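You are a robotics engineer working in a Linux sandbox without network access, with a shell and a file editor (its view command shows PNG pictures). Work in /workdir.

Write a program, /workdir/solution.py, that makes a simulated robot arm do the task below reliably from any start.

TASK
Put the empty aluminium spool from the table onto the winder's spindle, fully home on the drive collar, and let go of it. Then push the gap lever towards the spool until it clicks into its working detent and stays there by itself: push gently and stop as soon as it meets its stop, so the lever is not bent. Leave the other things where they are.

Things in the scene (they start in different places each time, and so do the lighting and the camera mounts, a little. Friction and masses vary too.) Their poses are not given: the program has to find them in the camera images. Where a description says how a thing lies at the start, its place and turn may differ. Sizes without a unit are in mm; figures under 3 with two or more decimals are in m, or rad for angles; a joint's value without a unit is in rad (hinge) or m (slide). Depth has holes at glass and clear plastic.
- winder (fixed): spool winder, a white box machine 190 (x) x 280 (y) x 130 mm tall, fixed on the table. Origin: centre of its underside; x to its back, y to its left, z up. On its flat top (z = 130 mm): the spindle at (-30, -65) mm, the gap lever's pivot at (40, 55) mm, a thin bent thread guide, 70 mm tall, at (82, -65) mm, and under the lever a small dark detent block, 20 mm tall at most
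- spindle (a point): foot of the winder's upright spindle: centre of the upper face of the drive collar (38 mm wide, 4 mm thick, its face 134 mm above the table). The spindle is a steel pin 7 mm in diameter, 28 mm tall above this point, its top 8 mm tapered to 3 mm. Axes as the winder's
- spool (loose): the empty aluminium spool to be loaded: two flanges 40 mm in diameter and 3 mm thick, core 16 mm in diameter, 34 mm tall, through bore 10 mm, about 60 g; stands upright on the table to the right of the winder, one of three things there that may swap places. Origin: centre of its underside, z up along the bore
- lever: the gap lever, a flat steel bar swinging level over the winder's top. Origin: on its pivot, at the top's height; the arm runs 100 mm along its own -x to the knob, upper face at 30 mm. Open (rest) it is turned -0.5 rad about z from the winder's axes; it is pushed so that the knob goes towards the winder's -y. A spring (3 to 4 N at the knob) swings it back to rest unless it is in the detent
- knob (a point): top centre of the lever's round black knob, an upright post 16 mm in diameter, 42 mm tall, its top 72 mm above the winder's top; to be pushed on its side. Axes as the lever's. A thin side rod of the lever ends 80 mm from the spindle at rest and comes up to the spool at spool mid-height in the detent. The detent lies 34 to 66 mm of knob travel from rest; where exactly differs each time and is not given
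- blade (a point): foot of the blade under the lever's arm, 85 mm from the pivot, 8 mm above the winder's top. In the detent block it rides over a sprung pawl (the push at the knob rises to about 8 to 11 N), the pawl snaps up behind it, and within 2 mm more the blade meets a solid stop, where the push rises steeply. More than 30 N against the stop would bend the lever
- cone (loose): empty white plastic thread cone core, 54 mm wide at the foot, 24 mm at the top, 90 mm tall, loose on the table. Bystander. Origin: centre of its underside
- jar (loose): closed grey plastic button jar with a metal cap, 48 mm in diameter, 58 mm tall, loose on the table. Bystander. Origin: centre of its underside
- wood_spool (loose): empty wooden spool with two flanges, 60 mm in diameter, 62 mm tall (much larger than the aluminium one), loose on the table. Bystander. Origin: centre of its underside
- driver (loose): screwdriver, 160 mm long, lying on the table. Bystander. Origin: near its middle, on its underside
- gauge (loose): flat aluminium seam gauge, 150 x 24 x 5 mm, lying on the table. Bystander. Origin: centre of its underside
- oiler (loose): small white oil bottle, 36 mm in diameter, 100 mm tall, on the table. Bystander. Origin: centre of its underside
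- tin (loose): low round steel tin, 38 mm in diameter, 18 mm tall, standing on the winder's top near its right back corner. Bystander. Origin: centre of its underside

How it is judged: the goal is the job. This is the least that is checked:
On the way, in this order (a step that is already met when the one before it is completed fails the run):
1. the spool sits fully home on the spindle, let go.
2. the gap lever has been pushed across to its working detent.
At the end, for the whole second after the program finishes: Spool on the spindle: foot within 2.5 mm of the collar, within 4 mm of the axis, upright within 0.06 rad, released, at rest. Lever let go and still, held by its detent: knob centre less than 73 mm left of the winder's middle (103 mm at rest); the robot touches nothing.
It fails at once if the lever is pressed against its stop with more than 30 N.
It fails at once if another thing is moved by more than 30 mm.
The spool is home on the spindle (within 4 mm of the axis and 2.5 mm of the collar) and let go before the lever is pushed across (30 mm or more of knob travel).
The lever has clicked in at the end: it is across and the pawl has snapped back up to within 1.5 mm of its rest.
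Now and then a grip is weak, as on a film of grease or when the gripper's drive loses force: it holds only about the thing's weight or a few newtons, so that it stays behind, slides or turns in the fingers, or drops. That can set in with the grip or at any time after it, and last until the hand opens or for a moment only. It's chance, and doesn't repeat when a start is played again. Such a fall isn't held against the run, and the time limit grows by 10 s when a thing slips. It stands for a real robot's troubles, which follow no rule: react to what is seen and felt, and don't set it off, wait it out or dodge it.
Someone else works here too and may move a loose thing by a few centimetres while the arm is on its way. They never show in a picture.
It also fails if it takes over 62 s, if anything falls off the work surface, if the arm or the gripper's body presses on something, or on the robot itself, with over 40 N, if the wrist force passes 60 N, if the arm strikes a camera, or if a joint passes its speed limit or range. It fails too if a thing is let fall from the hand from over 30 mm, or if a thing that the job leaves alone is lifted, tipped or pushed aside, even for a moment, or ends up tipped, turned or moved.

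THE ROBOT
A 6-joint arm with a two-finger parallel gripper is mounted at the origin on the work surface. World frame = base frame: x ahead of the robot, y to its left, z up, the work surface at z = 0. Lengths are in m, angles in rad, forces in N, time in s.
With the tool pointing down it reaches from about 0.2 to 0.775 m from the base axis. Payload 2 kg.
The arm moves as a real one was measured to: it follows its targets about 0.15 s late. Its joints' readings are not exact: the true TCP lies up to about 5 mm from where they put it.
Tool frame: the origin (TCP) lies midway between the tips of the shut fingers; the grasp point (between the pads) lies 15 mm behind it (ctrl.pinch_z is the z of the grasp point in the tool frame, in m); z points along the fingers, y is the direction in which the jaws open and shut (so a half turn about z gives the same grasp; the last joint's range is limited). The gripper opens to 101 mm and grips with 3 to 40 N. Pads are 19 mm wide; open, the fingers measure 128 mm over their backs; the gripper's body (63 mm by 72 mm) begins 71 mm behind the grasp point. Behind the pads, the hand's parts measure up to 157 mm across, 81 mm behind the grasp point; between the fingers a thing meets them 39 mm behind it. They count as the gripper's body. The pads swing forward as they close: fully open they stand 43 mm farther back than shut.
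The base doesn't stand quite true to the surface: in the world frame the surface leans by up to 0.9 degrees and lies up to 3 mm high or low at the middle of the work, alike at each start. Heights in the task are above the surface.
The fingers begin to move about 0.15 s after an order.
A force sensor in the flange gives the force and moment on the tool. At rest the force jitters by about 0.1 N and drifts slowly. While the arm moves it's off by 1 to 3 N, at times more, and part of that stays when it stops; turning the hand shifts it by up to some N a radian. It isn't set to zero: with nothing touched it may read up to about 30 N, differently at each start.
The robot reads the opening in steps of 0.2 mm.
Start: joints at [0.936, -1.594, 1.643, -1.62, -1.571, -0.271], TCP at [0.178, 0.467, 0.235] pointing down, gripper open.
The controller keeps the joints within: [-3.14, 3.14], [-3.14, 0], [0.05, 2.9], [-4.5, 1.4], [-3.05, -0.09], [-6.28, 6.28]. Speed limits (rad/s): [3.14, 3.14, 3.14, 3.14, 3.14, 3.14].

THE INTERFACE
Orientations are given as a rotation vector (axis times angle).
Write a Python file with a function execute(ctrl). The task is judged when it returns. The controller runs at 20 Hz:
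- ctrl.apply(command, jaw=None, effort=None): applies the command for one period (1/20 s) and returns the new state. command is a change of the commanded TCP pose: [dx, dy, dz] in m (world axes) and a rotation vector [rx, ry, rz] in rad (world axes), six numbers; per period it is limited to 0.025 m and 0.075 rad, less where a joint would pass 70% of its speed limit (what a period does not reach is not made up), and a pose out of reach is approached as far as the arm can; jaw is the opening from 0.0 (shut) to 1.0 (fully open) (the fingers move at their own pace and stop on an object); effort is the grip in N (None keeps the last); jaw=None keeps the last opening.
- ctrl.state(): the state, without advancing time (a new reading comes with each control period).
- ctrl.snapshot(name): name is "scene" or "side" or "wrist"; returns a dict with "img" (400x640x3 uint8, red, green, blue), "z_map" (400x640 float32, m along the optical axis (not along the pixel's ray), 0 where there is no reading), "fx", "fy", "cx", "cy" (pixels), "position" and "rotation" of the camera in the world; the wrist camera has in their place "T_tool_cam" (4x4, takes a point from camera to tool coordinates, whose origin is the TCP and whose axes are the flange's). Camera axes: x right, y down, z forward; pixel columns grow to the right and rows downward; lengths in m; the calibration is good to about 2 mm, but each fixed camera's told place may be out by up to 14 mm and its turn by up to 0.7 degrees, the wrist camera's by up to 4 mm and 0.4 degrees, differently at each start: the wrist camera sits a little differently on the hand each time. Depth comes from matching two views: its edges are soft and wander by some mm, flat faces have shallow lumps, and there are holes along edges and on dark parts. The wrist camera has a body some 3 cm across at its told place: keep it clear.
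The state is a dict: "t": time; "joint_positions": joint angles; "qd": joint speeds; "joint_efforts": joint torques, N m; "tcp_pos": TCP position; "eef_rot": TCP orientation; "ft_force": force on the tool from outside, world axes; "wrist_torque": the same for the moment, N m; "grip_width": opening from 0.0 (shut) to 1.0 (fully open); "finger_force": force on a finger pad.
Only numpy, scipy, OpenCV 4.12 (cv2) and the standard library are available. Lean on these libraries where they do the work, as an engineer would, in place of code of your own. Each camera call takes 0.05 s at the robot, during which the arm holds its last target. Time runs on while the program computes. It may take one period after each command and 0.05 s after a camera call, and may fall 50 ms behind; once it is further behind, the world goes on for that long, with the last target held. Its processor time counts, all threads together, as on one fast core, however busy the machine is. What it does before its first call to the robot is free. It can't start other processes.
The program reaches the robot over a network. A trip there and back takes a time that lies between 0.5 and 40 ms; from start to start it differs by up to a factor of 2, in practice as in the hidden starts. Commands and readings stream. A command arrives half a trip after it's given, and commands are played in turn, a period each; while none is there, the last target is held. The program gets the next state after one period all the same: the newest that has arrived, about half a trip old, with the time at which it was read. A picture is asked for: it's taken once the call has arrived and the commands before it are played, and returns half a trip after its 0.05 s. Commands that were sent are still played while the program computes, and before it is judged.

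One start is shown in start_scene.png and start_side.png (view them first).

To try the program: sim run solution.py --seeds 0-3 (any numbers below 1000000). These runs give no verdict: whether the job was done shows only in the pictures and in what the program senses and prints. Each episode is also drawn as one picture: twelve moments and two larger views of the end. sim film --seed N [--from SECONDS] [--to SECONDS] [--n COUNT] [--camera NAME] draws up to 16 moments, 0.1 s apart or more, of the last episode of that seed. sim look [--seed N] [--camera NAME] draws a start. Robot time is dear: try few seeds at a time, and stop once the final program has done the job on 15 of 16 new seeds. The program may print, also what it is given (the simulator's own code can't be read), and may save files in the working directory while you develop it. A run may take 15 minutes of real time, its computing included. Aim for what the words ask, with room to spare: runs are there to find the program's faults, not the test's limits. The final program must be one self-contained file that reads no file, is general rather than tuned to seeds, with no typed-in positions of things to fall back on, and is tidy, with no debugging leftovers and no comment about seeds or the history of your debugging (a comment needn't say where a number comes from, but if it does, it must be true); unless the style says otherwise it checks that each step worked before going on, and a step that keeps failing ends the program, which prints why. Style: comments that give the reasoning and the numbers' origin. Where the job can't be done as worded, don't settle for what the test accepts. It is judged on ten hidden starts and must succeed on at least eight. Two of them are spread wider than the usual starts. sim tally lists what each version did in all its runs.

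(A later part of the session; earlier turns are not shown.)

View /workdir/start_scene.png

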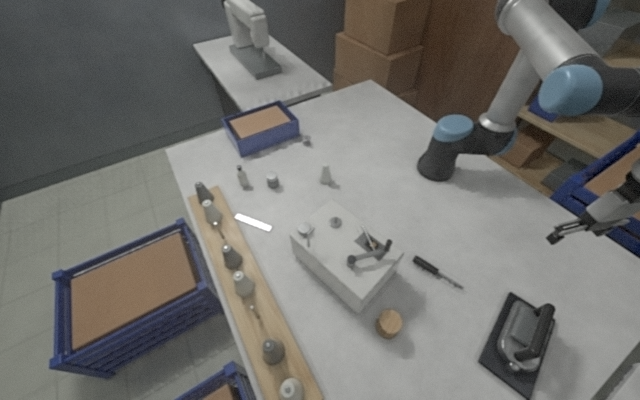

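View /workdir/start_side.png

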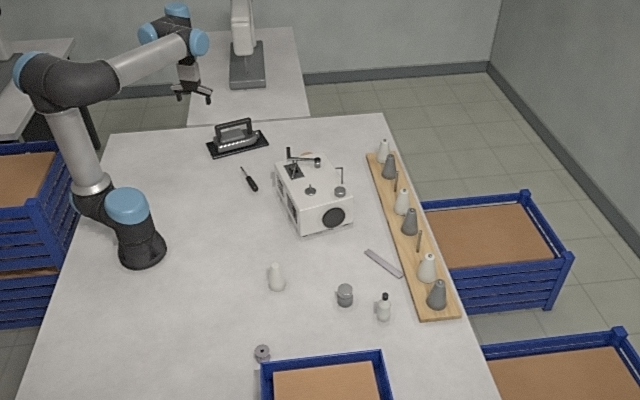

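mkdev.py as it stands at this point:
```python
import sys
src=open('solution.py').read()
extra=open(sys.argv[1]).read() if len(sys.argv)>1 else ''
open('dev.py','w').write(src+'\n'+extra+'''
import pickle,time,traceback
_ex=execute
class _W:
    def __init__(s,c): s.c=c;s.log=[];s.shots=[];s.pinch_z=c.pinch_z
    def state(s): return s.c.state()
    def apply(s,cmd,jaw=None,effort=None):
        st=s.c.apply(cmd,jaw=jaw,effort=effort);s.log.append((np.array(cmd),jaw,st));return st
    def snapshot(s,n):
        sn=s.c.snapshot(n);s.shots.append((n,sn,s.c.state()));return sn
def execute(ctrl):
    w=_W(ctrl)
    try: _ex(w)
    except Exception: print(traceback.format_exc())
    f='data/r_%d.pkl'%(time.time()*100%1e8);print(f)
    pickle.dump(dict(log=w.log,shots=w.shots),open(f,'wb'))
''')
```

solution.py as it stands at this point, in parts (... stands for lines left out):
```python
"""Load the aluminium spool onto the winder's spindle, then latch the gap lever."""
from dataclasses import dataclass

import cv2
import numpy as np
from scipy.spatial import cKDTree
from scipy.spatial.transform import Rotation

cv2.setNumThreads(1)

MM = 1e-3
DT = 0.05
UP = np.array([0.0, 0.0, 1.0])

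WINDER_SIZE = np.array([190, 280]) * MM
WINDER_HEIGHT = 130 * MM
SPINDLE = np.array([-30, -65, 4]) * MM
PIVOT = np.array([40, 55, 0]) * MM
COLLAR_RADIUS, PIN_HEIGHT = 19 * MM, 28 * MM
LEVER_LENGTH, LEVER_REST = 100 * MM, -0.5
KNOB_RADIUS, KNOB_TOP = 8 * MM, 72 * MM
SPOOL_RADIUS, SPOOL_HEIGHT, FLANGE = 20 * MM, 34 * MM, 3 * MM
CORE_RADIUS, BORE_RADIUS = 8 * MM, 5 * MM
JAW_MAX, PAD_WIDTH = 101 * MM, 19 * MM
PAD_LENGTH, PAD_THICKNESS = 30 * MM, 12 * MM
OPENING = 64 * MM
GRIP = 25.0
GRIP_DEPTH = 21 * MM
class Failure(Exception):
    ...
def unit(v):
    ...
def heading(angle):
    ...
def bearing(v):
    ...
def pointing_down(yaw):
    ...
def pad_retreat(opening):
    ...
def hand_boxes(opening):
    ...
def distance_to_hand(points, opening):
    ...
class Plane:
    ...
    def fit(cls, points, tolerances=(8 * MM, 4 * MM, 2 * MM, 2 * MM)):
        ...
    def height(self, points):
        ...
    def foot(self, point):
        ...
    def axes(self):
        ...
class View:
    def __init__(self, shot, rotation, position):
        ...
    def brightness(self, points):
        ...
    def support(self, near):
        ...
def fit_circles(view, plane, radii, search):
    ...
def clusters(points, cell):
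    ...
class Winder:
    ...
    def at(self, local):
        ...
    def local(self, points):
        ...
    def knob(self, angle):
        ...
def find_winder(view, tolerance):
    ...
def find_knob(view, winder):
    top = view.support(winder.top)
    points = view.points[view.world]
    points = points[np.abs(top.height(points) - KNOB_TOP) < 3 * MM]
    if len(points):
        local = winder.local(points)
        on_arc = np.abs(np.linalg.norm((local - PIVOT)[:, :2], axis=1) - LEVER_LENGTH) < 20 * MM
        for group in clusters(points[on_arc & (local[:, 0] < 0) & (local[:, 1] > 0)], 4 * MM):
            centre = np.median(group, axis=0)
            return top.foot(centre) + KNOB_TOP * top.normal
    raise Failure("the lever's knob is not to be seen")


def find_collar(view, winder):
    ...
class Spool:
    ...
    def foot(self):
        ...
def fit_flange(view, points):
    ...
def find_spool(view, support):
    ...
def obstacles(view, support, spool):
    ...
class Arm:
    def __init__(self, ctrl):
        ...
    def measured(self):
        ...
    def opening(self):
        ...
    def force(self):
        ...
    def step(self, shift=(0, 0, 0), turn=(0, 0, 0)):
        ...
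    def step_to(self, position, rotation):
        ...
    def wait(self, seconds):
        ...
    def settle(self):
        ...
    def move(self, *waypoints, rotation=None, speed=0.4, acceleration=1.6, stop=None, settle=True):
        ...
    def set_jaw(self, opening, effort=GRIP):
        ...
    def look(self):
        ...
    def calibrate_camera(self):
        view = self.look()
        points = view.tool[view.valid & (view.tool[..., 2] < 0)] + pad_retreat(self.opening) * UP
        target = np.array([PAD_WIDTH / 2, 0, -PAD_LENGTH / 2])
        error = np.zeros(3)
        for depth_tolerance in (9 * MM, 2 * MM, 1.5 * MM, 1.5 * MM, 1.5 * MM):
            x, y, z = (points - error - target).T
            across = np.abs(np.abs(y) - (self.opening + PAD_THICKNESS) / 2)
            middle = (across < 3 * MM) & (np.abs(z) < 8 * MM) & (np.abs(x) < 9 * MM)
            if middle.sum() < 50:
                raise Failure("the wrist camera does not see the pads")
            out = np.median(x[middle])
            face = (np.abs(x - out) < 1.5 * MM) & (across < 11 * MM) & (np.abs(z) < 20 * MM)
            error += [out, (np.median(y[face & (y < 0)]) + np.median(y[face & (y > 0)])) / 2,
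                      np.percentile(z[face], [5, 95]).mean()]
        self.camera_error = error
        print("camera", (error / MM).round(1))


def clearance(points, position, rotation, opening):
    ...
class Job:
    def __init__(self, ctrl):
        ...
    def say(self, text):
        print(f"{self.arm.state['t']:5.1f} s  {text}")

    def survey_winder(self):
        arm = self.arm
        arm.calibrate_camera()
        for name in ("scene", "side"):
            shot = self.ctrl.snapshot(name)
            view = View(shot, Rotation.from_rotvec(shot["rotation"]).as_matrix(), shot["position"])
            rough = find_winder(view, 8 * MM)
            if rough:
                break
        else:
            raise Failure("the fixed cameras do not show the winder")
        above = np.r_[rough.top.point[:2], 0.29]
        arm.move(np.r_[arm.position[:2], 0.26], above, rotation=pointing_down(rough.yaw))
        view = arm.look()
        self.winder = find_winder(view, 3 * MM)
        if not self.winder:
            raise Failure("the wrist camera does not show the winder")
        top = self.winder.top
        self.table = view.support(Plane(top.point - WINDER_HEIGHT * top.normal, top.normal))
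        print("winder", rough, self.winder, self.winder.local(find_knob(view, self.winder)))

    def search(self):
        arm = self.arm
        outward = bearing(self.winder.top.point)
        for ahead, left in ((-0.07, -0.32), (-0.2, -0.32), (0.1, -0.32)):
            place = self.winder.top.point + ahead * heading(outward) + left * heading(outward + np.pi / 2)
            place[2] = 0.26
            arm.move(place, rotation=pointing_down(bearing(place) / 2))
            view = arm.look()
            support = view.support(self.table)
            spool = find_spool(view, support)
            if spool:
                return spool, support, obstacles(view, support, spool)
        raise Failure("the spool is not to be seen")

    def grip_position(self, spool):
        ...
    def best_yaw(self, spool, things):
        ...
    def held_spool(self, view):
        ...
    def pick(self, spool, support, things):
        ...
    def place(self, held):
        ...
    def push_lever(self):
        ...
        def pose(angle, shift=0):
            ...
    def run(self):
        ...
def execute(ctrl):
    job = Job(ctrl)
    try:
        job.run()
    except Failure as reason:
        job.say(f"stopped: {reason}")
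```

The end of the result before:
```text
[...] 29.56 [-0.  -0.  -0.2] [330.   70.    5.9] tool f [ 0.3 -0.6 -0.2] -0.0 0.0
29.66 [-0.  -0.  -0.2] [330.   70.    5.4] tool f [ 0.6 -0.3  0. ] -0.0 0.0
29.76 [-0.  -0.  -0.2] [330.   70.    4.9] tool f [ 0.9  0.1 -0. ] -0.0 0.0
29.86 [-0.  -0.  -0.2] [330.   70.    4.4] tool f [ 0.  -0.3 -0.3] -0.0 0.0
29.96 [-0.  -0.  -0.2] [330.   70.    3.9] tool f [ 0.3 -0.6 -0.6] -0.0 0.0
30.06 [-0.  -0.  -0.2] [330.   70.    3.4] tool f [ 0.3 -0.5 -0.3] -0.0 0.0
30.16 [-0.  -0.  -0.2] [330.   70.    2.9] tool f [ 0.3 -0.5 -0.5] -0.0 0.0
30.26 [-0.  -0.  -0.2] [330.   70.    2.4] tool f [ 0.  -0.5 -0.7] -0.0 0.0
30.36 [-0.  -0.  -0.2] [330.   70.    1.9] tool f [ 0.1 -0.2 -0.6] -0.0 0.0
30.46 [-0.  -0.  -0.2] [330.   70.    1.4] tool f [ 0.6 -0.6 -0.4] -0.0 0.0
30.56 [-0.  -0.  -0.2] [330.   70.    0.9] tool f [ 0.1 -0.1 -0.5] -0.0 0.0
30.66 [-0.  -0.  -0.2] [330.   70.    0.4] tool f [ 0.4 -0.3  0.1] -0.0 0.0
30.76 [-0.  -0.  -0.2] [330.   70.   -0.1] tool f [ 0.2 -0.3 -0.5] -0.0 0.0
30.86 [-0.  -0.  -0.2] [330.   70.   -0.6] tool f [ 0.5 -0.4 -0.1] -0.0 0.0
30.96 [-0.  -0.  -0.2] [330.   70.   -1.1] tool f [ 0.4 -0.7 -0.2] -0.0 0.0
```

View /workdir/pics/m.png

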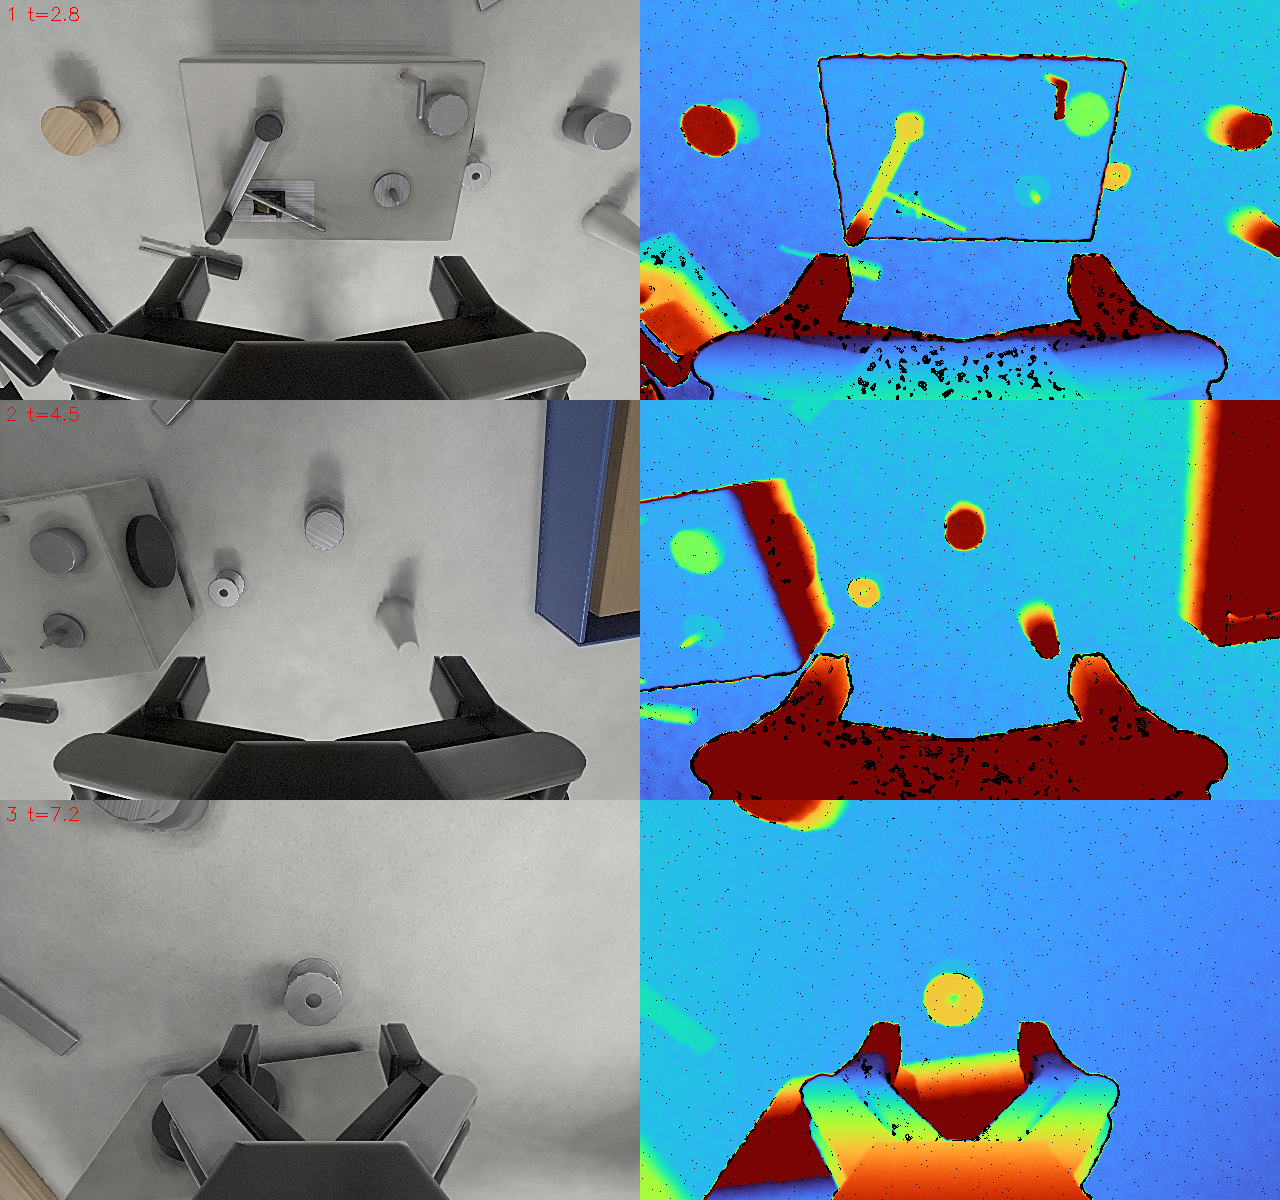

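```bash
cd /workdir; cat > solution.py <<'E'
"""Load the aluminium spool onto the winder's spindle, then latch the gap lever.

A fixed camera only finds the winder roughly. All that needs millimetres is
measured by the wrist camera shortly before use, from nearly the pose in which
it is used, so that the errors of the joints and of the camera's mount cancel.

A hand pose is the array [x, y, z, yaw, lean]. Yaw is the heading of the hand's
camera side; a positive lean tips the hand towards that side. The jaws always
open level. Units are m, rad, N and s.
"""
from dataclasses import dataclass
from functools import lru_cache
from itertools import product

import cv2
import numpy as np
from scipy.optimize import least_squares
from scipy.spatial.transform import Rotation

cv2.setNumThreads(1)  # the time of all threads counts against the program

MM = 1e-3
DT = 0.05
UP = np.array([0.0, 0.0, 1.0])

# Sizes from the task. Points on the winder count from the middle of its top.
WINDER_SIZE, WINDER_HEIGHT = np.array([190, 280]) * MM, 130 * MM
SPINDLE, PIVOT = np.array([-30, -65, 4]) * MM, np.array([40, 55, 0]) * MM
COLLAR_RADIUS, PIN_HEIGHT = 19 * MM, 28 * MM
LEVER_LENGTH, LEVER_REST = 100 * MM, -0.5
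DETENT_NEAREST, DETENT_FARTHEST = 34 * MM, 66 * MM
KNOB_RADIUS, KNOB_TOP = 8 * MM, 72 * MM
SPOOL_RADIUS, SPOOL_HEIGHT, FLANGE = 20 * MM, 34 * MM, 3 * MM
CORE_RADIUS, BORE_RADIUS = 8 * MM, 5 * MM
JAW_MAX, PAD_WIDTH = 101 * MM, 19 * MM

# Measured in the wrist camera's depth pictures of the fingers. The middle of a
# pad's side face was tied to the tips by touching the table with the shut hand.
PAD_THICKNESS = 12 * MM
PAD_FACE_MIDDLE = np.array([PAD_WIDTH / 2, 0, -19.3 * MM])

OPENING = 64 * MM   # 12 mm to spare on each side of a flange
EMPTY = 10 * MM     # narrower than any part of the spool
GRIP = 22.0         # far above the spool's 0.6 N, yet it slides before the wrist is overloaded
MAX_LEAN = 0.9      # keeps the wrist camera some 50 mm above the table at a grasp
ATTEMPTS = 6


class Failure(Exception):
    """A step did not work; the message says why."""


# ---------------------------------------------------------------- geometry

def heading(angle):
    return np.array([np.cos(angle), np.sin(angle), 0.0])


def bearing(vector):
    return np.arctan2(vector[1], vector[0])


def radius_of(vectors):
    return np.linalg.norm(vectors[..., :2], axis=-1)


def nearest_turn(angle, reference, period=2 * np.pi):
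    """The angle, changed by whole periods, that lies nearest to the reference."""
    return reference + (angle - reference + period / 2) % period - period / 2


def orientation(yaw, lean):
    return Rotation.from_euler("xyz", [np.pi, lean, yaw])


def hand_pose(point, yaw, lean=0.0, tool_point=(0, 0, 0)):
    """The pose that puts a point given in the tool frame on a point in the world."""
    return np.r_[point - orientation(yaw, lean).apply(tool_point), yaw, lean]


def raised(pose, height):
    return pose + [0, 0, height, 0, 0]


def reachable(pose):
    """Whether the wrist, 333 mm behind the TCP by the arm's joint angles, neither
    stretches the arm out nor, leaning, folds it on to itself."""
    wrist = pose[:3] - orientation(*pose[3:]).apply([0, 0, 0.333])
    return 0.21 + 0.18 * abs(np.sin(pose[4])) < radius_of(wrist) < 0.76


def pad_retreat(opening):
    """How far the pads stand behind their shut place. The link's length and offset
    fit the depth pictures and give the stated 43 mm when fully open."""
    link, offset = 55 * MM, 3.2 * MM
    return np.sqrt(link**2 - offset**2) - np.sqrt(link**2 - (opening / 2 + offset)**2)


def hand_boxes(opening):
    """Low and high corners, in the tool frame, of boxes around the hand."""
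    half, tip = opening / 2 / MM, -pad_retreat(opening) / MM
    return MM * np.array([
        [[-10, half, tip - 34], [10, half + 12, tip]],                # pads
        [[-10, -half - 12, tip - 34], [10, -half, tip]],
        [[-10, -half - 19, tip - 48], [10, half + 19, tip - 33]],     # knuckles
        [[-14, -half - 31, -120], [14, half + 31, tip - 43]],         # links
        [[-36, -36, -240], [36, 36, -86]],                            # body
        [[0, -20, -195], [112, 20, -157]],                            # camera
        [[-55, -55, -380], [55, 55, -240]],                           # wrist
    ])


@lru_cache
def hand_points():
    """Points at most 12 mm apart on the boxes of the hand, opened for a grasp."""
    points = []
    for low, high in hand_boxes(OPENING):
        ticks = [np.linspace(a, b, int(np.ceil((b - a) / (12 * MM))) + 1) for a, b in zip(low, high)]
        box = np.stack(np.meshgrid(*ticks), axis=-1).reshape(-1, 3)
        points.append(box[((box == low) | (box == high)).any(axis=1)])
    return np.vstack(points)


@dataclass
class Plane:
    point: np.ndarray
    normal: np.ndarray

    @classmethod
    def fit(cls, points, tolerances):
        """Least squares, refitted to the points within each tolerance in turn."""
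        near = points = points[::max(1, len(points) // 3000)].astype(float)
        for tolerance in (*tolerances, np.inf):
            if len(near) < 20:
                return None
            normal = np.linalg.eigh(np.cov(near.T))[1][:, 0]
            plane = cls(near.mean(axis=0), normal * np.copysign(1, normal[2]))
            near = points[np.abs(plane.height(points)) < tolerance]
        return plane

    def height(self, points):
        return (points - self.point) @ self.normal

    def above(self, point, height=0.0):
        return point + (height - self.height(point)) * self.normal

    def axes(self):
        first = np.cross([0, 1, 0], self.normal)
        first /= np.linalg.norm(first)
        return np.array([first, np.cross(self.normal, first)])


@dataclass
class Winder:
    top: Plane
    yaw: float

    def at(self, local):
        return self.top.above(self.top.point + Rotation.from_euler("z", self.yaw).apply(local), local[2])

    def local(self, points):
        return Rotation.from_euler("z", -self.yaw).apply(points - self.top.point)

    def knob(self, travel):
        return self.at(PIVOT - LEVER_LENGTH * heading(LEVER_REST + travel / LEVER_LENGTH) + KNOB_TOP * UP)

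    def travel(self, knob):
        return (bearing(PIVOT - self.local(knob)) - LEVER_REST) * LEVER_LENGTH


@dataclass
class Spool:
    centre: np.ndarray
    axis: np.ndarray

    def along(self, distance):
        return self.centre + distance * self.axis

    @property
    def foot(self):
        return self.along(-SPOOL_HEIGHT / 2)

    @property
    def lying(self):
        return abs(self.axis[2]) < 0.5


# -------------------------------------------------------------- perception

class View:
    """A picture with a world point for each pixel."""

    def __init__(self, shot, rotation, position):
        self.rotation, self.position = rotation, position
        self.focal, self.centre = np.array([shot["fx"], shot["fy"]]), np.array([shot["cx"], shot["cy"]])
        self.grey = cv2.cvtColor(shot["img"], cv2.COLOR_RGB2GRAY).astype(np.float32)
        depth = shot["z_map"].astype(np.float32)
        rows, columns = np.indices(depth.shape, dtype=np.float32)
        rays = cv2.merge([(columns - float(shot["cx"])) / float(shot["fx"]) * depth,
                          (rows - float(shot["cy"])) / float(shot["fy"]) * depth, depth])
        self.points = cv2.transform(rays, np.c_[rotation, position])
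        self.valid = depth > 0
        # Soft edges leave points in mid-air: drop the pixels where the depth jumps.
        kernel = np.ones((3, 3), np.uint8)
        jump = cv2.dilate(depth, kernel) - cv2.erode(np.where(self.valid, depth, np.float32(99)), kernel)
        self.solid = self.valid & (jump < 0.035 * depth)
        self.scenery = self.solid

    def cloud(self, stride=1):
        return self.points[::stride, ::stride][self.scenery[::stride, ::stride]]

    def brightness(self, points):
        local = (points - self.position) @ self.rotation
        pixels = (local[..., :2] / local[..., 2:] * self.focal + self.centre).astype(np.float32)
        return cv2.remap(self.grey, pixels, None, cv2.INTER_LINEAR, borderMode=cv2.BORDER_REPLICATE)

    def refit(self, plane):
        """A known plane as this view sees it; unchanged if too little of it shows."""
        points = self.cloud(3)
        points = points[np.abs(plane.height(points)) < 12 * MM]
        seen = Plane.fit(points, (6 * MM, 3 * MM, 2 * MM, 2 * MM)) if len(points) > 1000 else None
        return seen if seen and seen.normal @ plane.normal > np.cos(0.04) else plane


class WristView(View):
    """A view that also has its points in the tool frame, and the hand masked out."""

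    def __init__(self, shot, tcp, rotation, opening, mount_error):
        mount = np.array(shot["T_tool_cam"])
        super().__init__(shot, rotation @ mount[:3, :3], tcp + rotation @ (mount[:3, 3] - mount_error))
        self.to_tool = np.c_[rotation.T, -rotation.T @ tcp]
        self.tool_points = cv2.transform(self.points, self.to_tool)
        coarse = self.tool_points[::4, ::4]
        hand = np.zeros(coarse.shape[:2], np.uint8)
        for low, high in hand_boxes(opening):
            hand |= cv2.inRange(coarse, low - 5 * MM, high + 5 * MM)
        hand = cv2.dilate(hand * self.valid[::4, ::4], np.ones((5, 5), np.uint8))
        hand = cv2.resize(hand, self.valid.shape[::-1], interpolation=cv2.INTER_NEAREST)
        self.scenery = self.solid & (hand == 0)


def clusters(points, cell):
    """Groups of points that hang together as seen from above, largest first."""
    if len(points) == 0:
        return []
    index = ((points[:, :2] - points[:, :2].min(axis=0)) / cell).astype(int)
    grid = np.zeros(index.max(axis=0) + 1, np.uint8)
    grid[tuple(index.T)] = 1
    labels = cv2.connectedComponents(grid)[1][tuple(index.T)]
    sizes = np.bincount(labels)
    return [points[labels == k] for k in np.argsort(-sizes) if sizes[k] >= 30]


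def fit_circles(view, plane, radii, search):
    """Centre, near plane.point, of concentric circles in the colour picture, whose
    edges do not wander as the depth's do; and how much of them shows, from 0 to 1."""
    step, samples = 0.25 * MM, 90
    reach = int(search / step)
    half = reach + int(max(radii) / step) + 6
    ticks = np.arange(-half, half + 1) * step
    patch = view.brightness(plane.point + np.dstack(np.meshgrid(ticks, ticks)) @ plane.axes())
    patch = cv2.GaussianBlur(np.log(patch + 10), (0, 0), 1.0)  # log: independent of the lighting
    slope = np.dstack([cv2.Sobel(patch, cv2.CV_32F, 1, 0), cv2.Sobel(patch, cv2.CV_32F, 0, 1)]) / 8
    score = np.zeros((2 * reach + 1, 2 * reach + 1))
    for radius, angle in product(radii, np.linspace(0, 2 * np.pi, samples, endpoint=False)):
        outward = heading(angle)[:2]
        x, y = np.rint(half + outward * radius / step).astype(int)
        edge = slope[y - reach:y + reach + 1, x - reach:x + reach + 1] @ outward
        score += np.tanh(np.abs(edge) / 0.04)  # saturating: a glint cannot outvote a whole rim
    y, x = np.unravel_index(np.argmax(cv2.GaussianBlur(score, (0, 0), 1.0)), score.shape)
    return plane.point + (np.array([x, y]) - reach) * step @ plane.axes(), score[y, x] / samples / len(radii)


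def find_winder(view, roughness):
    """The level rectangle of the winder's size and height, its back away from the robot."""
    points = view.cloud()
    points = points[(np.abs(points[:, 2] - WINDER_HEIGHT) < 35 * MM) & (radius_of(points) < 0.95)]
    for group in clusters(points, 10 * MM):
        top = Plane.fit(group[np.abs(group[:, 2] - np.median(group[:, 2])) < 10 * MM], [roughness] * 3)
        faces = clusters(group[np.abs(top.height(group)) < roughness], 10 * MM) if top else []
        if not faces:
            continue
        centre, size, degrees = cv2.minAreaRect(faces[0][:, :2])
        if np.abs(np.sort(size) - WINDER_SIZE).max() < 5 * roughness:
            yaw = np.radians(degrees) + (np.pi / 2 if size[0] > size[1] else 0)
            middle = top.above(np.r_[centre, top.point[2]])
            return Winder(Plane(middle, top.normal), nearest_turn(yaw, bearing(centre), np.pi))
    return None


def find_knob(view, winder):
    top = view.refit(winder.top)
    points = view.cloud()
    points = points[np.abs(top.height(points) - KNOB_TOP) < 3 * MM]
    from_pivot = winder.local(points) - PIVOT
    on_arc = (np.abs(radius_of(from_pivot) - LEVER_LENGTH) < 20 * MM) & (from_pivot[:, 0] < -LEVER_LENGTH / 2)
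    groups = clusters(points[on_arc], 4 * MM)
    if not groups:
        raise Failure("the lever's knob is not to be seen")
    return top.above(np.median(groups[0], axis=0), KNOB_TOP)


def find_collar(view, winder):
    """Centre of the collar's face. Its outline is the upper rim on the far side and the
    lower rim on the near side, so the circle is fitted at half the collar's height."""
    top = view.refit(winder.top)
    guess = top.above(winder.at(SPINDLE), SPINDLE[2] / 2)
    centre, quality = fit_circles(view, Plane(guess, top.normal), [COLLAR_RADIUS], 7 * MM)
    print("DBG collar", ((centre - guess) / MM).round(1), round(quality, 2))
    return top.above(centre if quality > 0.3 else guess, SPINDLE[2])


def fit_flange(view, points):
    """The spool whose upper flange these points are, if they form such a disc."""
    face = Plane.fit(points, (4 * MM, 2.5 * MM, 1.5 * MM, 1.5 * MM))
    if face is None:
        return None
    flat = (points[np.abs(face.height(points)) < 2 * MM] - face.point) @ face.axes().T
    if len(flat) < max(100, 0.6 * len(points)):
        return None
    hull = cv2.convexHull((flat / MM).astype(np.float32))
    centre, radius = cv2.minEnclosingCircle(hull)
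    if abs(radius * MM - SPOOL_RADIUS) > 3.5 * MM or cv2.contourArea(hull) < 0.7 * np.pi * radius**2:
        return None
    face.point = face.point + np.array(centre) * MM @ face.axes()
    top, _ = fit_circles(view, face, [BORE_RADIUS, SPOOL_RADIUS], 3 * MM)
    return Spool(top - SPOOL_HEIGHT / 2 * face.normal, face.normal)


def distance_to_spool(points, spool):
    """Signed distance from the surface of the two flanges and the core."""
    offset = points - spool.centre
    along = np.abs(offset @ spool.axis)
    across = np.linalg.norm(np.cross(offset, spool.axis), axis=1)
    parts = np.array([[np.abs(along - (SPOOL_HEIGHT - FLANGE) / 2) - FLANGE / 2, across - SPOOL_RADIUS],
                      [along - SPOOL_HEIGHT / 2, across - CORE_RADIUS]])
    return (np.linalg.norm(np.maximum(parts, 0), axis=1) + np.minimum(parts.max(axis=1), 0)).min(axis=0)


def fit_lying(points, support):
    """The spool on its side that these points belong to, if they fit one."""
    points = points[::max(1, len(points) // 300)].astype(float)
    middle = support.above((points.min(axis=0) + points.max(axis=0)) / 2, SPOOL_RADIUS)
    axes = support.axes()

    def model(p):
        return Spool(middle + p[:2] * MM @ axes, heading(p[2])[:2] @ axes)

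    def misfit(p):
        return distance_to_spool(points, model(p)) / MM

    best = min((least_squares(misfit, [0, 0, angle], loss="soft_l1", x_scale=[1, 1, 0.05], max_nfev=15)
                for angle in np.linspace(0, np.pi, 6, endpoint=False)), key=lambda fit: fit.cost)
    spool = model(best.x)
    along = (points - spool.centre) @ spool.axis
    rims = support.height(points) > 31 * MM  # higher than the core: both flanges must show
    print("DBG lying", (spool.centre / MM).round(1), round(bearing(spool.axis) % np.pi, 2), np.mean(np.abs(best.fun) < 3).round(2), (rims & (along > 0)).sum(), (rims & (along < 0)).sum(), len(points))
    if np.mean(np.abs(best.fun) < 3) > 0.7 and (rims & (along > 0)).sum() > 3 and (rims & (along < 0)).sum() > 3:
        return spool
    return None


def find_spool(view, support, within=None):
    """The spool on a support, standing (34 mm tall) or on its side (40 mm tall)."""
    points = view.cloud()
    height = support.height(points)
    keep = (height > 15 * MM) & (radius_of(points) < 0.85)
    if within is not None:
        keep[keep] = within(points[keep])
    points, height = points[keep], height[keep]
    if len(points) == 0:
        return None
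    # Cut the taller things out, walls and all, so that a spool beside one stands alone.
    index = ((points[:, :2] - points[:, :2].min(axis=0)) / (3 * MM)).astype(int)
    tall = np.zeros(index.max(axis=0) + 1, np.uint8)
    tall[tuple(index[height > 46 * MM].T)] = 1
    low = cv2.dilate(tall, np.ones((5, 5), np.uint8))[tuple(index.T)] == 0

    def candidates(floor):
        return [group for group in clusters(points[low & (height > floor)], 4 * MM)
                if 25 * MM < np.ptp(group[:, :2], axis=0).max() < 65 * MM]

    for group in candidates(29 * MM):
        spool = fit_flange(view, group)
        if spool and spool.axis[2] > 0.95:
            return spool
    for group in candidates(15 * MM) + candidates(23 * MM):
        spool = fit_lying(group, support) if support.height(group).max() > 33 * MM else None
        if spool:
            return spool
    return None


def find_held_spool(view):
    """The spool between the pads, in the tool frame; None unless its flange shows there."""
    x, y, z = np.moveaxis(view.tool_points, -1, 0)
    between = view.solid & (np.abs(x) < 30 * MM) & (np.abs(y) < 18.5 * MM) & (z > -48 * MM) & (z < 5 * MM)
    if between.sum() < 300:
        return None
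    spool = fit_flange(view, view.points[between & (np.abs(z - np.median(z[between])) < 13 * MM)])
    return spool and Spool(view.to_tool @ np.r_[spool.centre, 1], view.to_tool[:, :3] @ spool.axis)


def find_mount_error(view, opening):
    """How far the wrist camera's told place is out, from where it sees the pads' sides."""
    points = view.tool_points[view.valid & (view.tool_points[..., 2] < 0)]
    points = points + pad_retreat(opening) * UP - PAD_FACE_MIDDLE
    error = np.zeros(3)
    for _ in range(5):
        x, y, z = (points - error).T
        across = np.abs(np.abs(y) - (opening + PAD_THICKNESS) / 2)
        middle = (np.abs(x) < 9 * MM) & (across < 3 * MM) & (np.abs(z) < 8 * MM)
        if min((middle & (y < 0)).sum(), (middle & (y > 0)).sum()) < 20:
            raise Failure("the wrist camera does not see the pads")
        out = np.median(x[middle])
        face = (np.abs(x - out) < 1.5 * MM) & (across < 11 * MM) & (np.abs(z) < 20 * MM)
        sideways = (np.median(y[face & (y < 0)]) + np.median(y[face & (y > 0)])) / 2
        error += [out, sideways, np.percentile(z[face], [5, 95]).mean()]
    return error


class HeightMap:
    """The highest point seen in each cell around the robot; newer views replace older."""
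    CELL, SIZE = 4 * MM, 500

    def __init__(self):
        self.z = np.full((self.SIZE, self.SIZE), -1, np.float32)
        self.xy = (np.dstack(np.indices(self.z.shape, dtype=np.float32)) - self.SIZE // 2) * self.CELL

    def index(self, points):
        index = np.rint(points[..., :2] / self.CELL).astype(int) + self.SIZE // 2
        return tuple(np.clip(index, 0, self.SIZE - 1).T)

    def add(self, points):
        points = points[points[:, 2] < 0.22]  # nothing on the table is taller; the arm is
        seen = np.full_like(self.z, -1)
        np.maximum.at(seen, self.index(points), points[:, 2])
        self.z = np.where(seen > -1, seen, self.z)

    def obstacles(self, support, margin, without=None):
        """Heights of what stands on the support, grown by the margin, less a spool."""
        height = support.height(np.dstack([self.xy, self.z]))
        standing = height > 6 * MM
        if without:
            standing &= (radius_of(self.xy - without.centre[:2]) > 33 * MM) | (height > 46 * MM)
        width = 2 * round(margin / self.CELL) + 1
        disc = cv2.getStructuringElement(cv2.MORPH_ELLIPSE, (width, width))
        return cv2.dilate(np.where(standing, self.z + margin, np.float32(-1)), disc)

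    def headroom(self, obstacles, pose):
        """How far the hand could sink from the pose. Above a free pose all is free."""
        points = orientation(*pose[3:]).apply(hand_points()) + pose[:3]
        return (points[:, 2] - obstacles[self.index(points)]).min()


# ------------------------------------------------------------------ motion

class Arm:
    """Keeps the commanded pose, which the arm follows about 0.15 s late."""

    def __init__(self, ctrl):
        self.ctrl = ctrl
        self.state = ctrl.state()
        self.rotation = Rotation.from_rotvec(self.state["eef_rot"])
        self.pose = np.r_[self.position, bearing(self.rotation.apply([1, 0, 0])), 0.0]
        self.jaw, self.effort = JAW_MAX, GRIP
        self.mount_error = np.zeros(3)

    @property
    def position(self):
        return np.array(self.state["tcp_pos"])

    @property
    def opening(self):
        return np.clip(self.state["grip_width"], 0, 1) * JAW_MAX

    @property
    def force(self):
        return np.array(self.state["ft_force"])

    def step(self, pose):
        rotation = orientation(*pose[3:])
        command = np.r_[pose[:3] - self.pose[:3], (rotation * self.rotation.inv()).as_rotvec()]
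        self.state = self.ctrl.apply(command, jaw=self.jaw / JAW_MAX, effort=self.effort)
        self.pose, self.rotation = pose, rotation

    def tare(self):
        """The force sensor's reading at rest; it drifts, so it is taken before each touch."""
        forces = []
        for _ in range(3):
            self.step(self.pose)
            forces.append(self.force)
        return np.mean(forces, axis=0)

    def settle(self):
        """Wait for the arm to arrive, and make up what the controller's limits cut off."""
        goal = self.pose
        for _ in range(3):
            for _ in range(14):
                self.step(goal)
                turn = (self.rotation * Rotation.from_rotvec(self.state["eef_rot"]).inv()).magnitude()
                if np.linalg.norm(goal[:3] - self.position) < 0.5 * MM and turn < 0.003:
                    return
            self.pose = np.r_[self.position, goal[3:]]
            self.rotation = Rotation.from_rotvec(self.state["eef_rot"])
        raise Failure("the arm does not reach its target")

    def move(self, *poses, speed=0.4, acceleration=1.6):
        """Through the poses on smoothstep profiles (peak speed 1.5 d/T, peak acceleration
        6 d/T^2), within the controller's limits of 0.5 m/s and 1.5 rad/s. Each leg begins
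        before the last one has ended, which rounds the corner."""
        start, legs = self.pose, np.diff([self.pose, *poses], axis=0)
        lengths, angles = np.linalg.norm(legs[:, :3], axis=1), np.linalg.norm(legs[:, 3:], axis=1)
        times = np.max([1.5 * lengths / speed, np.sqrt(6 * lengths / acceleration),
                        1.5 * angles / 1.35, np.sqrt(6 * angles / 6.0)], axis=0) + 1e-6
        begins = np.r_[0, np.cumsum(times[:-1] - 0.25 * np.minimum(times[:-1], times[1:]))]
        for t in np.arange(DT, begins[-1] + times[-1] + DT, DT):
            phase = np.clip((t - begins) / times, 0, 1)
            self.step(start + phase**2 * (3 - 2 * phase) @ legs)
        self.settle()

    def lower(self, height, speed, limit):
        """Sink to the height; stop and return False if the push from below passes the limit."""
        rest = self.tare()
        while self.pose[2] > height:
            self.step(raised(self.pose, -speed * DT))
            if (self.force - rest)[2] > limit:
                self.step(np.r_[self.pose[:2], self.position[2], self.pose[3:]])  # take back the lead
                return False
        return True

    def set_jaw(self, opening):
        """Return when the fingers are there or have stopped on something."""
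        self.jaw = opening
        history = []
        for _ in range(40):
            self.step(self.pose)
            history.append(self.opening)
            if abs(self.opening - opening) < 1 * MM or (len(history) > 7 and np.ptp(history[-3:]) < 0.3 * MM):
                return

    def look(self):
        shot = self.ctrl.snapshot("wrist")
        self.state = self.ctrl.state()
        rotation = Rotation.from_rotvec(self.state["eef_rot"]).as_matrix()
        return WristView(shot, self.position, rotation, self.opening, self.mount_error)


# ----------------------------------------------------------------- the job

@dataclass
class Grasp:
    pose: np.ndarray
    penalty: float       # in metres of clearance that a plainer grasp is worth
    lean_to_stand: float  # the hand's lean for setting the spool down


def grasps(spool):
    """Ways to hold the spool. The pads (30 mm) do not span both flanges, so they pinch one."""
    def grasp(point, yaw, lean, depth, penalty, lean_to_stand):
        pinch = [0, 0, -depth - pad_retreat(2 * SPOOL_RADIUS)]
        return Grasp(hand_pose(point, nearest_turn(yaw, bearing(point)), lean, pinch), penalty, lean_to_stand)

    to_flange = (SPOOL_HEIGHT - FLANGE) / 2
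    if not spool.lying:
        # Deep, to leave room for sliding; leaning only to get away from a wall.
        for yaw, lean in product(np.radians(np.arange(0, 360, 15)), (0, -0.2, 0.2, -0.4, 0.4)):
            yield grasp(spool.along(to_flange), yaw, lean, 21 * MM, 40 * MM * abs(lean), lean)
        return
    # Shallow, since the axis is only 20 mm up. The hand leans over the pinched end and
    # later swings a quarter turn to the other side. Some tilt may remain: the spool
    # rights itself from up to atan(20 / 17) = 50 degrees.
    for end, side, lean in product((1, -1), (1, -1), (0.8, 0.6, 0.4, 0.2)):
        yield grasp(spool.along(end * to_flange), bearing(end * side * spool.axis), side * lean, 10 * MM,
                    15 * MM * (0.8 - lean), side * max(lean - np.pi / 2, -MAX_LEAN))
    # Hemmed in, it is taken by its end faces and only brought into the open.
    for side, lean in product((1, -1), (0, -0.4, 0.4)):
        yield grasp(spool.centre + 4 * MM * UP, bearing(spool.axis) + side * np.pi / 2, lean, 12 * MM, 25 * MM, 0)


class Job:
    def __init__(self, ctrl):
        self.ctrl = ctrl
        self.arm = Arm(ctrl)
        self.map = HeightMap()
        self.table = Plane(np.zeros(3), UP)
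        self.winder = None

    def say(self, text):
        print(f"{self.arm.state['t']:5.1f} s  {text}")

    def look_around(self):
        """A view with the hand empty, which also goes into the map."""
        view = self.arm.look()
        self.map.add(view.cloud(2))
        return view

    def travel(self, goal, carrying=False):
        """Up, across and down, 25 mm clear of all that was seen on the way. A carried
        spool hangs lower than the fingers and is moved more gently."""
        start = self.arm.pose
        obstacles = self.map.obstacles(self.table, 25 * MM)
        cruise = max(pose[2] - self.map.headroom(obstacles, pose) for pose in np.linspace(start, goal, 25))
        cruise += 25 * MM if carrying else 15 * MM
        corners = [raised(pose, max(0, cruise - pose[2])) for pose in (start, goal)]
        self.arm.move(*corners, goal, **(dict(speed=0.3, acceleration=1.2) if carrying else {}))

    def survey_winder(self):
        arm = self.arm
        arm.mount_error = find_mount_error(arm.look(), arm.opening)
        for name in ("scene", "side"):
            shot = self.ctrl.snapshot(name)
            view = View(shot, Rotation.from_rotvec(shot["rotation"]).as_matrix(), shot["position"])
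            rough = find_winder(view, 8 * MM)
            if rough:
                break
        else:
            raise Failure("the fixed cameras do not show the winder")
        points = view.cloud()
        self.map.add(points[points[:, 2] > 40 * MM])  # lower things drown in this camera's error
        for height in (0.29, 0.35):  # from here the whole top shows beyond the open fingers
            arm.move(hand_pose(np.r_[rough.top.point[:2], height], rough.yaw))
            view = self.look_around()
            self.winder = find_winder(view, 3 * MM)
            if self.winder:
                break
        else:
            raise Failure("the wrist camera does not show the winder")
        top = self.winder.top
        self.table = view.refit(Plane(top.point - WINDER_HEIGHT * top.normal, top.normal))
        find_knob(view, self.winder)  # confirms which way round the winder stands
        print("DBG", (arm.mount_error / MM).round(1), top.point.round(3), round(self.winder.yaw, 2))

    def on_winder(self, points):
        return (np.abs(self.winder.local(points)[..., :2]) < WINDER_SIZE / 2 + 15 * MM).all(axis=-1)

    def see_spool(self):
        view = self.look_around()
        return (find_spool(view, view.refit(self.table))
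                or find_spool(view, view.refit(self.winder.top), self.on_winder))

    def search(self, hint=None):
        """Look for the spool: at the hint, to the winder's right, then all round it."""
        middle = self.winder.top.point
        places = [middle + ahead * heading(bearing(middle)) + left * heading(bearing(middle) + np.pi / 2)
                  for ahead, left in ((-0.07, -0.3), (-0.22, -0.2), (0.15, -0.2), (0, 0), (-0.22, 0.1),
                                      (0, 0.25), (0.18, 0))]
        if hint is not None:
            spool = self.see_spool()
            if spool:
                return spool
            places.insert(0, hint)
        for place in places:
            reach = np.clip(radius_of(place), 0.3, 0.7)
            self.travel(hand_pose(reach * heading(bearing(place)) + 0.26 * UP, bearing(place)))
            spool = self.see_spool()
            if spool:
                return spool
        raise Failure("the spool is not to be seen")

    def plan_grasp(self, spool):
        """The grasp with the most room round the hand (20 mm is plenty) for the least turning."""
        support = self.winder.top if spool.centre[2] > WINDER_HEIGHT else self.table
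        options = [(grasp.penalty + 3 * MM * abs(grasp.pose[3] - self.arm.pose[3]), grasp)
                   for grasp in grasps(spool) if reachable(grasp.pose)]
        options.sort(key=lambda option: option[0])
        best, best_score = None, -np.inf
        for margin in np.array([20, 16, 12, 8, 4]) * MM:
            if margin <= best_score:
                break
            obstacles = self.map.obstacles(support, margin, without=spool)
            for cost, grasp in options:
                if margin - cost > best_score and self.map.headroom(obstacles, grasp.pose) > 0:
                    best, best_score = grasp, margin - cost
                    dbg = margin
        if best is None:
            raise Failure("there is no room for the fingers round the spool")
        print("DBG grasp", best.pose.round(3), dbg)
        return best

    def pick(self, spool):
        """Grip the spool and lift it a little. Returns the spool as it lay, and the grasp."""
        arm = self.arm
        arm.jaw = OPENING
        # Things may be moved while the arm is on its way: look again from above the
        # bystanders, and go down only once the plan agrees with the newest picture.
        grasp = self.plan_grasp(spool)
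        for _ in range(3):
            hover = hand_pose(spool.centre + 75 * MM * UP, grasp.pose[3])
            self.travel(raised(grasp.pose, hover[2] - grasp.pose[2]) if not spool.lying else hover)
            before, spool = spool, self.see_spool()
            if spool is None:
                raise Failure("the spool is no longer where it was")
            grasp = self.plan_grasp(spool)
            if np.linalg.norm(spool.centre - before.centre) < 6 * MM:
                break
        above = raised(grasp.pose, 60 * MM)
        if np.abs(above - arm.pose)[3:].max() > 0.01 or radius_of(above - arm.pose) > 8 * MM:
            self.travel(above)
        arm.move(np.r_[above[:2], arm.pose[2:]], raised(grasp.pose, 30 * MM))
        # The last look takes out the error that the joints have added on the way down.
        again = self.see_spool()
        pose = grasp.pose
        if again and again.lying == spool.lying:
            shift = again.centre - spool.centre
            print("DBG shift", (shift / MM).round(1))
            if np.linalg.norm(shift) > 8 * MM:
                raise Failure("the spool has been moved")
            pose = pose + np.r_[shift, 0, 0]
        elif not spool.lying:
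            raise Failure("the spool is no longer where it was")
        arm.move(raised(pose, 6 * MM), speed=0.08)
        if not arm.lower(pose[2], 15 * MM, limit=5.0):
            self.say("the fingers touch something just short of the grasp")
        arm.set_jaw(0)
        if arm.opening < EMPTY:
            raise Failure("the fingers have shut on nothing")
        gripped = find_held_spool(arm.look())
        arm.move(raised(arm.pose, 12 * MM))
        lifted = find_held_spool(arm.look())
        print("DBG held", gripped and (gripped.centre / MM).round(1), lifted and (lifted.centre / MM).round(1), lifted and lifted.axis.round(2), arm.opening, arm.state["finger_force"])
        if arm.opening < EMPTY:
            raise Failure("the spool has stayed behind")
        if not spool.lying and not (gripped and lifted and np.linalg.norm(lifted.centre - gripped.centre) < 2 * MM):
            arm.lower(arm.pose[2] - 12 * MM, 15 * MM, limit=3.0)
            raise Failure("the spool slides in the fingers")
        return spool, grasp

    def set_down(self, lean):
        """Put the held spool on the nearest open part of the table."""
        arm = self.arm
        crowded = self.map.obstacles(self.table, 60 * MM)
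        obstacles = self.map.obstacles(self.table, 25 * MM)
        poses = []
        for reach, angle in product(np.arange(0.34, 0.62, 0.04), bearing(arm.pose) + np.arange(-0.9, 0.9, 0.1)):
            spot = self.table.above(reach * heading(angle))
            cell = self.map.index(spot)
            if crowded[cell] < 0 and abs(self.map.z[cell] - spot[2]) < 6 * MM:
                poses += [hand_pose(spot + 10 * MM * UP, angle + turn, lean) for turn in np.arange(-3, 3.1, 0.5)]
        poses.sort(key=lambda pose: radius_of(pose - arm.pose) + 0.2 * abs(pose[3] - arm.pose[3]))
        pose = next((pose for pose in poses if reachable(pose) and self.map.headroom(obstacles, pose) > 0), None)
        if pose is None:
            raise Failure("there is no open place to set the spool down")
        # However it has turned, the spool hangs at most 38 mm below the pinched point.
        self.travel(raised(pose, 30 * MM), carrying=True)
        if arm.opening < EMPTY:
            raise Failure("the spool has dropped on the way")
        arm.lower(pose[2], 15 * MM, limit=3.0)
        arm.set_jaw(OPENING)

    def check_held(self, view):
        """The held spool in the tool frame, if it is still fit to go on the spindle."""
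        if self.arm.opening < EMPTY:
            raise Failure("the spool has dropped")
        held = find_held_spool(view)
        print("DBG held", held and (held.centre / MM).round(1), held and held.axis.round(2), self.arm.state["finger_force"])
        if held is None or abs(held.axis[0]) > 0.5 or abs(held.axis[1]) > 0.1:
            self.set_down(0.0)
            raise Failure("the spool has turned in the fingers")
        return held

    def pose_with_foot_at(self, point, held):
        """The pose that stands the held spool square to the winder's top, its foot at the point."""
        yaw = self.winder.yaw
        lean = self.winder.top.normal @ heading(yaw) - np.arctan2(held.axis[0], -held.axis[2])
        return hand_pose(point, yaw, lean, held.foot)

    def thread(self, home):
        """Sink on to the pin, giving way sideways to its taper, until something bears the spool.

        The arm is about 15 N/mm stiff downwards (measured on the collar) and stops some
        0.15 s late, so the speeds keep an unexpected touch near 30 N and the landing near 10 N.
        """
        arm = self.arm
        rest = arm.tare()
        blocked = 0
        while blocked < 8 and arm.opening > SPOOL_RADIUS and arm.pose[2] > home[2] - 4 * MM:
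            force = arm.force - rest
            nearly_home = arm.pose[2] < home[2] + 2 * MM
            if force[2] > 3.0 and nearly_home:
                return
            blocked += force[2] > 3.0
            sideways = force[:2] - np.clip(force[:2], -2.5, 2.5)  # less is sensor noise
            speed = 0 if force[2] > 3.0 else 4 * MM if nearly_home else 12 * MM
            arm.step(arm.pose + np.r_[np.clip(0.02 * MM * sideways, -0.3 * MM, 0.3 * MM), -speed * DT, 0, 0])

    def place(self, lean):
        """Bring the held spool over the spindle, lower it on to the collar and let go."""
        arm, winder = self.arm, self.winder
        # From here the camera sees the whole collar past the spool, both in one picture.
        lookout = hand_pose(winder.at(SPINDLE + np.array([-38, 0, 60]) * MM), winder.yaw, lean)
        self.travel(lookout, carrying=True)
        # The taper catches 3.5 mm of error; after a miss, try that far to each side.
        for offset in 3.5 * MM * np.array([[0, 0, 0], [0, 0, 0], [1, 0, 0], [-1, 0, 0], [0, 1, 0], [0, -1, 0]]):
            view = arm.look()
            held = self.check_held(view)
            collar = find_collar(view, winder)
            above_pin = self.pose_with_foot_at(collar + offset + (PIN_HEIGHT + 8 * MM) * UP, held)
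            arm.move(np.r_[above_pin[:2], max(arm.pose[2], above_pin[2] + 5 * MM), above_pin[3:]], above_pin)
            home = self.pose_with_foot_at(collar + offset, self.check_held(arm.look()))
            arm.move(raised(home, PIN_HEIGHT + 3 * MM))
            self.thread(home)
            arm.tare()
            held = self.check_held(arm.look())
            gap = (arm.position + arm.rotation.apply(held.foot) - collar)[2]
            print("DBG gap", round(gap / MM, 1), ((arm.pose - home) / MM).round(1))
            if gap < 2 * MM:
                arm.set_jaw(OPENING)
                return
            self.say(f"the spool is caught {gap / MM:.0f} mm above the collar")
            arm.move(np.r_[arm.pose[:2], lookout[2], arm.pose[3:]], speed=0.1)
            arm.move(lookout)
        self.set_down(lean)
        raise Failure("the spool does not go on to the spindle")

    def is_home(self, spool):
        """At the collar's height and this near its axis, the spool can only be on the pin."""
        offset = spool.foot - self.winder.at(SPINDLE)
        print("DBG home", (offset / MM).round(1), spool.axis.round(3))
        return (radius_of(offset) < 8 * MM and abs(offset[2]) < 2.5 * MM
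                and spool.axis @ self.winder.top.normal > np.cos(0.06))

    def load_spool(self):
        """Each round starts from what the camera shows, whatever happened in the last."""
        arm = self.arm
        spool = self.search()
        for _ in range(ATTEMPTS):
            try:
                spool, grasp = self.pick(spool)
                if spool.lying:
                    self.say("the spool lies on its side: standing it up")
                    self.set_down(grasp.lean_to_stand)
                else:
                    self.place(grasp.lean_to_stand)
                hint = arm.position
            except Failure as reason:
                self.say(reason)
                hint = (arm.position + spool.centre) / 2
                if arm.opening > EMPTY:
                    arm.set_jaw(OPENING)
            arm.move(raised(arm.pose, 55 * MM))
            arm.set_jaw(OPENING)
            spool = self.search(hint)
            if self.is_home(spool):
                self.say("the spool is home on the spindle")
                return
        raise Failure(f"the spool is not home after {ATTEMPTS} attempts")

    def push_to_stop(self, pose_at, begin, feel_click):
        """Push the knob along its arc until the stop is felt; returns the knob's travel.

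        The push is the spring's 3 to 4 N, climbs to 8 to 11 N on the pawl's ramp, falls in
        two steps (on to the pawl, then off it), and only then climbs again, at the stop.
        There it grows by a measured 5 N/mm, so at 4 mm/s the arm's lag adds about 4 N.
        """
        arm = self.arm
        rest = arm.tare()
        travel, pushes, peak, clicked = begin, [0.0, 0.0], 0.0, False
        while travel < DETENT_FARTHEST + 10 * MM:
            speed = 4 * MM if clicked or not feel_click else 6 * MM if peak > 6.5 else 12 * MM
            travel += speed * DT
            arm.step(pose_at(travel))
            pushes.append((arm.force - rest) @ heading(arm.pose[3] + np.pi / 2))
            push = np.median(pushes[-3:])
            if not clicked:
                peak = max(peak, push)
                clicked = feel_click and peak > 6.5 and push < peak - 2.5 and travel > DETENT_NEAREST - 12 * MM
            if pushes[-1] > 15.0 or (clicked and push > peak - 1.0):
                print("DBG push", round(peak, 1), clicked, round(push, 1), round(travel / MM, 1))
                return travel
        return None

    def latch_lever(self):
        arm, winder = self.arm, self.winder
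        arm.jaw, arm.effort = 0.0, 40.0  # shut hard, the fingers are one stiff pusher
        correction, begin = np.zeros(3), -7 * MM

        def pose_at(travel):
            """A finger's back flat on the knob's side, the tips 16 mm above the lever's arm."""
            yaw = winder.yaw + LEVER_REST + travel / LEVER_LENGTH
            beside = (KNOB_RADIUS + PAD_THICKNESS) * heading(yaw + np.pi / 2) - 26 * MM * UP
            return hand_pose(winder.knob(travel) + correction + beside, yaw)

        self.travel(raised(pose_at(begin), 55 * MM))
        correction = find_knob(arm.look(), winder) - winder.knob(0)
        if np.linalg.norm(correction) > 10 * MM:
            raise Failure("the lever is not at rest")
        # Should the lever swing back, the click was misread: then trust the force limit alone.
        for feel_click in (True, False, False):
            arm.move(raised(pose_at(begin), 55 * MM), pose_at(begin), speed=0.15)
            stop = self.push_to_stop(pose_at, begin, feel_click)
            if stop is None:
                arm.move(*(pose_at(travel) for travel in np.linspace(DETENT_FARTHEST, begin, 6)), speed=0.05)
                arm.move(raised(arm.pose, 55 * MM))
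                raise Failure("the lever has met no stop")
            # Back off slowly enough to follow an unlatched lever's first millimetres.
            arm.move(pose_at(stop - 12 * MM), speed=0.04)
            # A latched lever stays within 2 mm of its stop; the hand's give adds about 3 mm.
            reached = winder.travel(find_knob(arm.look(), winder) - correction)
            print("DBG knob", round(stop / MM, 1), round(reached / MM, 1), (correction / MM).round(1))
            latched = reached > stop - 8 * MM and reached > DETENT_NEAREST - 4 * MM
            if latched:
                arm.move(raised(arm.pose, 55 * MM))
                self.say(f"the lever stays in its detent, {reached / MM:.0f} mm from rest")
                return
            self.say("the lever has not latched")
            arm.move(*(pose_at(travel) for travel in np.linspace(stop - 12 * MM, begin, 4)), speed=0.05)
            arm.move(raised(arm.pose, 55 * MM))
            begin = winder.travel(find_knob(arm.look(), winder) - correction) - 7 * MM
        raise Failure("the lever does not stay in its detent")


def execute(ctrl):
    job = Job(ctrl)
    try:
        job.survey_winder()
        job.load_spool()
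        job.latch_lever()
    except Failure as reason:
        job.say(f"stopped: {reason}")
E
python3 mkdev.py; sim run dev.py --seeds 6-9
```

```text
seed 6: ran (1.47 s)
  peaks (forces smoothed over 0.04 s; joint_speed as a share of its limit): {'wrist_N': 0.03, 'joint_speed': 0.0}
  printed:
    Traceback (most recent call last):
      File "/workdir/dev.py", line 934, in execute
        try: _ex(w)
             ~~~^^^
      File "/workdir/dev.py", line 916, in execute
        job.survey_winder()
        ~~~~~~~~~~~~~~~~~^^
      File "/workdir/dev.py", line 614, in survey_winder
        rough = find_winder(view, 8 * MM)
      File "/workdir/dev.py", line 283, in find_winder
        centre, size, degrees = cv2.minAreaRect(faces[0][:, :2])
                                ~~~~~~~~~~~~~~~^^^^^^^^^^^^^^^^^
    cv2.error: OpenCV(4.12.0) /io/opencv/modules/imgproc/src/convhull.cpp:143: error: (-215:Assertion failed) total >= 0 && (depth == CV_32F || depth == CV_32S) in function 'convexHull'
    
    
    data/r_21447408.pkl
seed 7: ran (1.46 s)
  peaks (forces smoothed over 0.04 s; joint_speed as a share of its limit): {'wrist_N': 0.03, 'joint_speed': 0.0}
  printed:
    Traceback (most recent call last):
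      File "/workdir/dev.py", line 934, in execute
        try: _ex(w)
             ~~~^^^
      File "/workdir/dev.py", line 916, in execute
        job.survey_winder()
        ~~~~~~~~~~~~~~~~~^^
      File "/workdir/dev.py", line 614, in survey_winder
        rough = find_winder(view, 8 * MM)
      File "/workdir/dev.py", line 283, in find_winder
        centre, size, degrees = cv2.minAreaRect(faces[0][:, :2])
                                ~~~~~~~~~~~~~~~^^^^^^^^^^^^^^^^^
    cv2.error: OpenCV(4.12.0) /io/opencv/modules/imgproc/src/convhull.cpp:143: error: (-215:Assertion failed) total >= 0 && (depth == CV_32F || depth == CV_32S) in function 'convexHull'
    
    
    data/r_21447514.pkl
seed 8: ran (1.48 s)
  peaks (forces smoothed over 0.04 s; joint_speed as a share of its limit): {'wrist_N': 0.03, 'joint_speed': 0.0}
  printed:
    Traceback (most recent call last):
      File "/workdir/dev.py", line 934, in execute
        try: _ex(w)
             ~~~^^^
      File "/workdir/dev.py", line 916, in execute
        job.survey_winder()
        ~~~~~~~~~~~~~~~~~^^
      File "/workdir/dev.py", line 614, in survey_winder
        rough = find_winder(view, 8 * MM)
      File "/workdir/dev.py", line 283, in find_winder
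        centre, size, degrees = cv2.minAreaRect(faces[0][:, :2])
                                ~~~~~~~~~~~~~~~^^^^^^^^^^^^^^^^^
    cv2.error: OpenCV(4.12.0) /io/opencv/modules/imgproc/src/convhull.cpp:143: error: (-215:Assertion failed) total >= 0 && (depth == CV_32F || depth == CV_32S) in function 'convexHull'
    
    
    data/r_21447518.pkl
seed 9: ran (1.47 s)
  peaks (forces smoothed over 0.04 s; joint_speed as a share of its limit): {'wrist_N': 0.03, 'joint_speed': 0.0}
  printed:
    Traceback (most recent call last):
      File "/workdir/dev.py", line 934, in execute
        try: _ex(w)
             ~~~^^^
      File "/workdir/dev.py", line 916, in execute
        job.survey_winder()
        ~~~~~~~~~~~~~~~~~^^
      File "/workdir/dev.py", line 614, in survey_winder
        rough = find_winder(view, 8 * MM)
      File "/workdir/dev.py", line 283, in find_winder
        centre, size, degrees = cv2.minAreaRect(faces[0][:, :2])
                                ~~~~~~~~~~~~~~~^^^^^^^^^^^^^^^^^
    cv2.error: OpenCV(4.12.0) /io/opencv/modules/imgproc/src/convhull.cpp:143: error: (-215:Assertion failed) total >= 0 && (depth == CV_32F || depth == CV_32S) in function 'convexHull'
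    
    
    data/r_21447513.pkl
4 run
```

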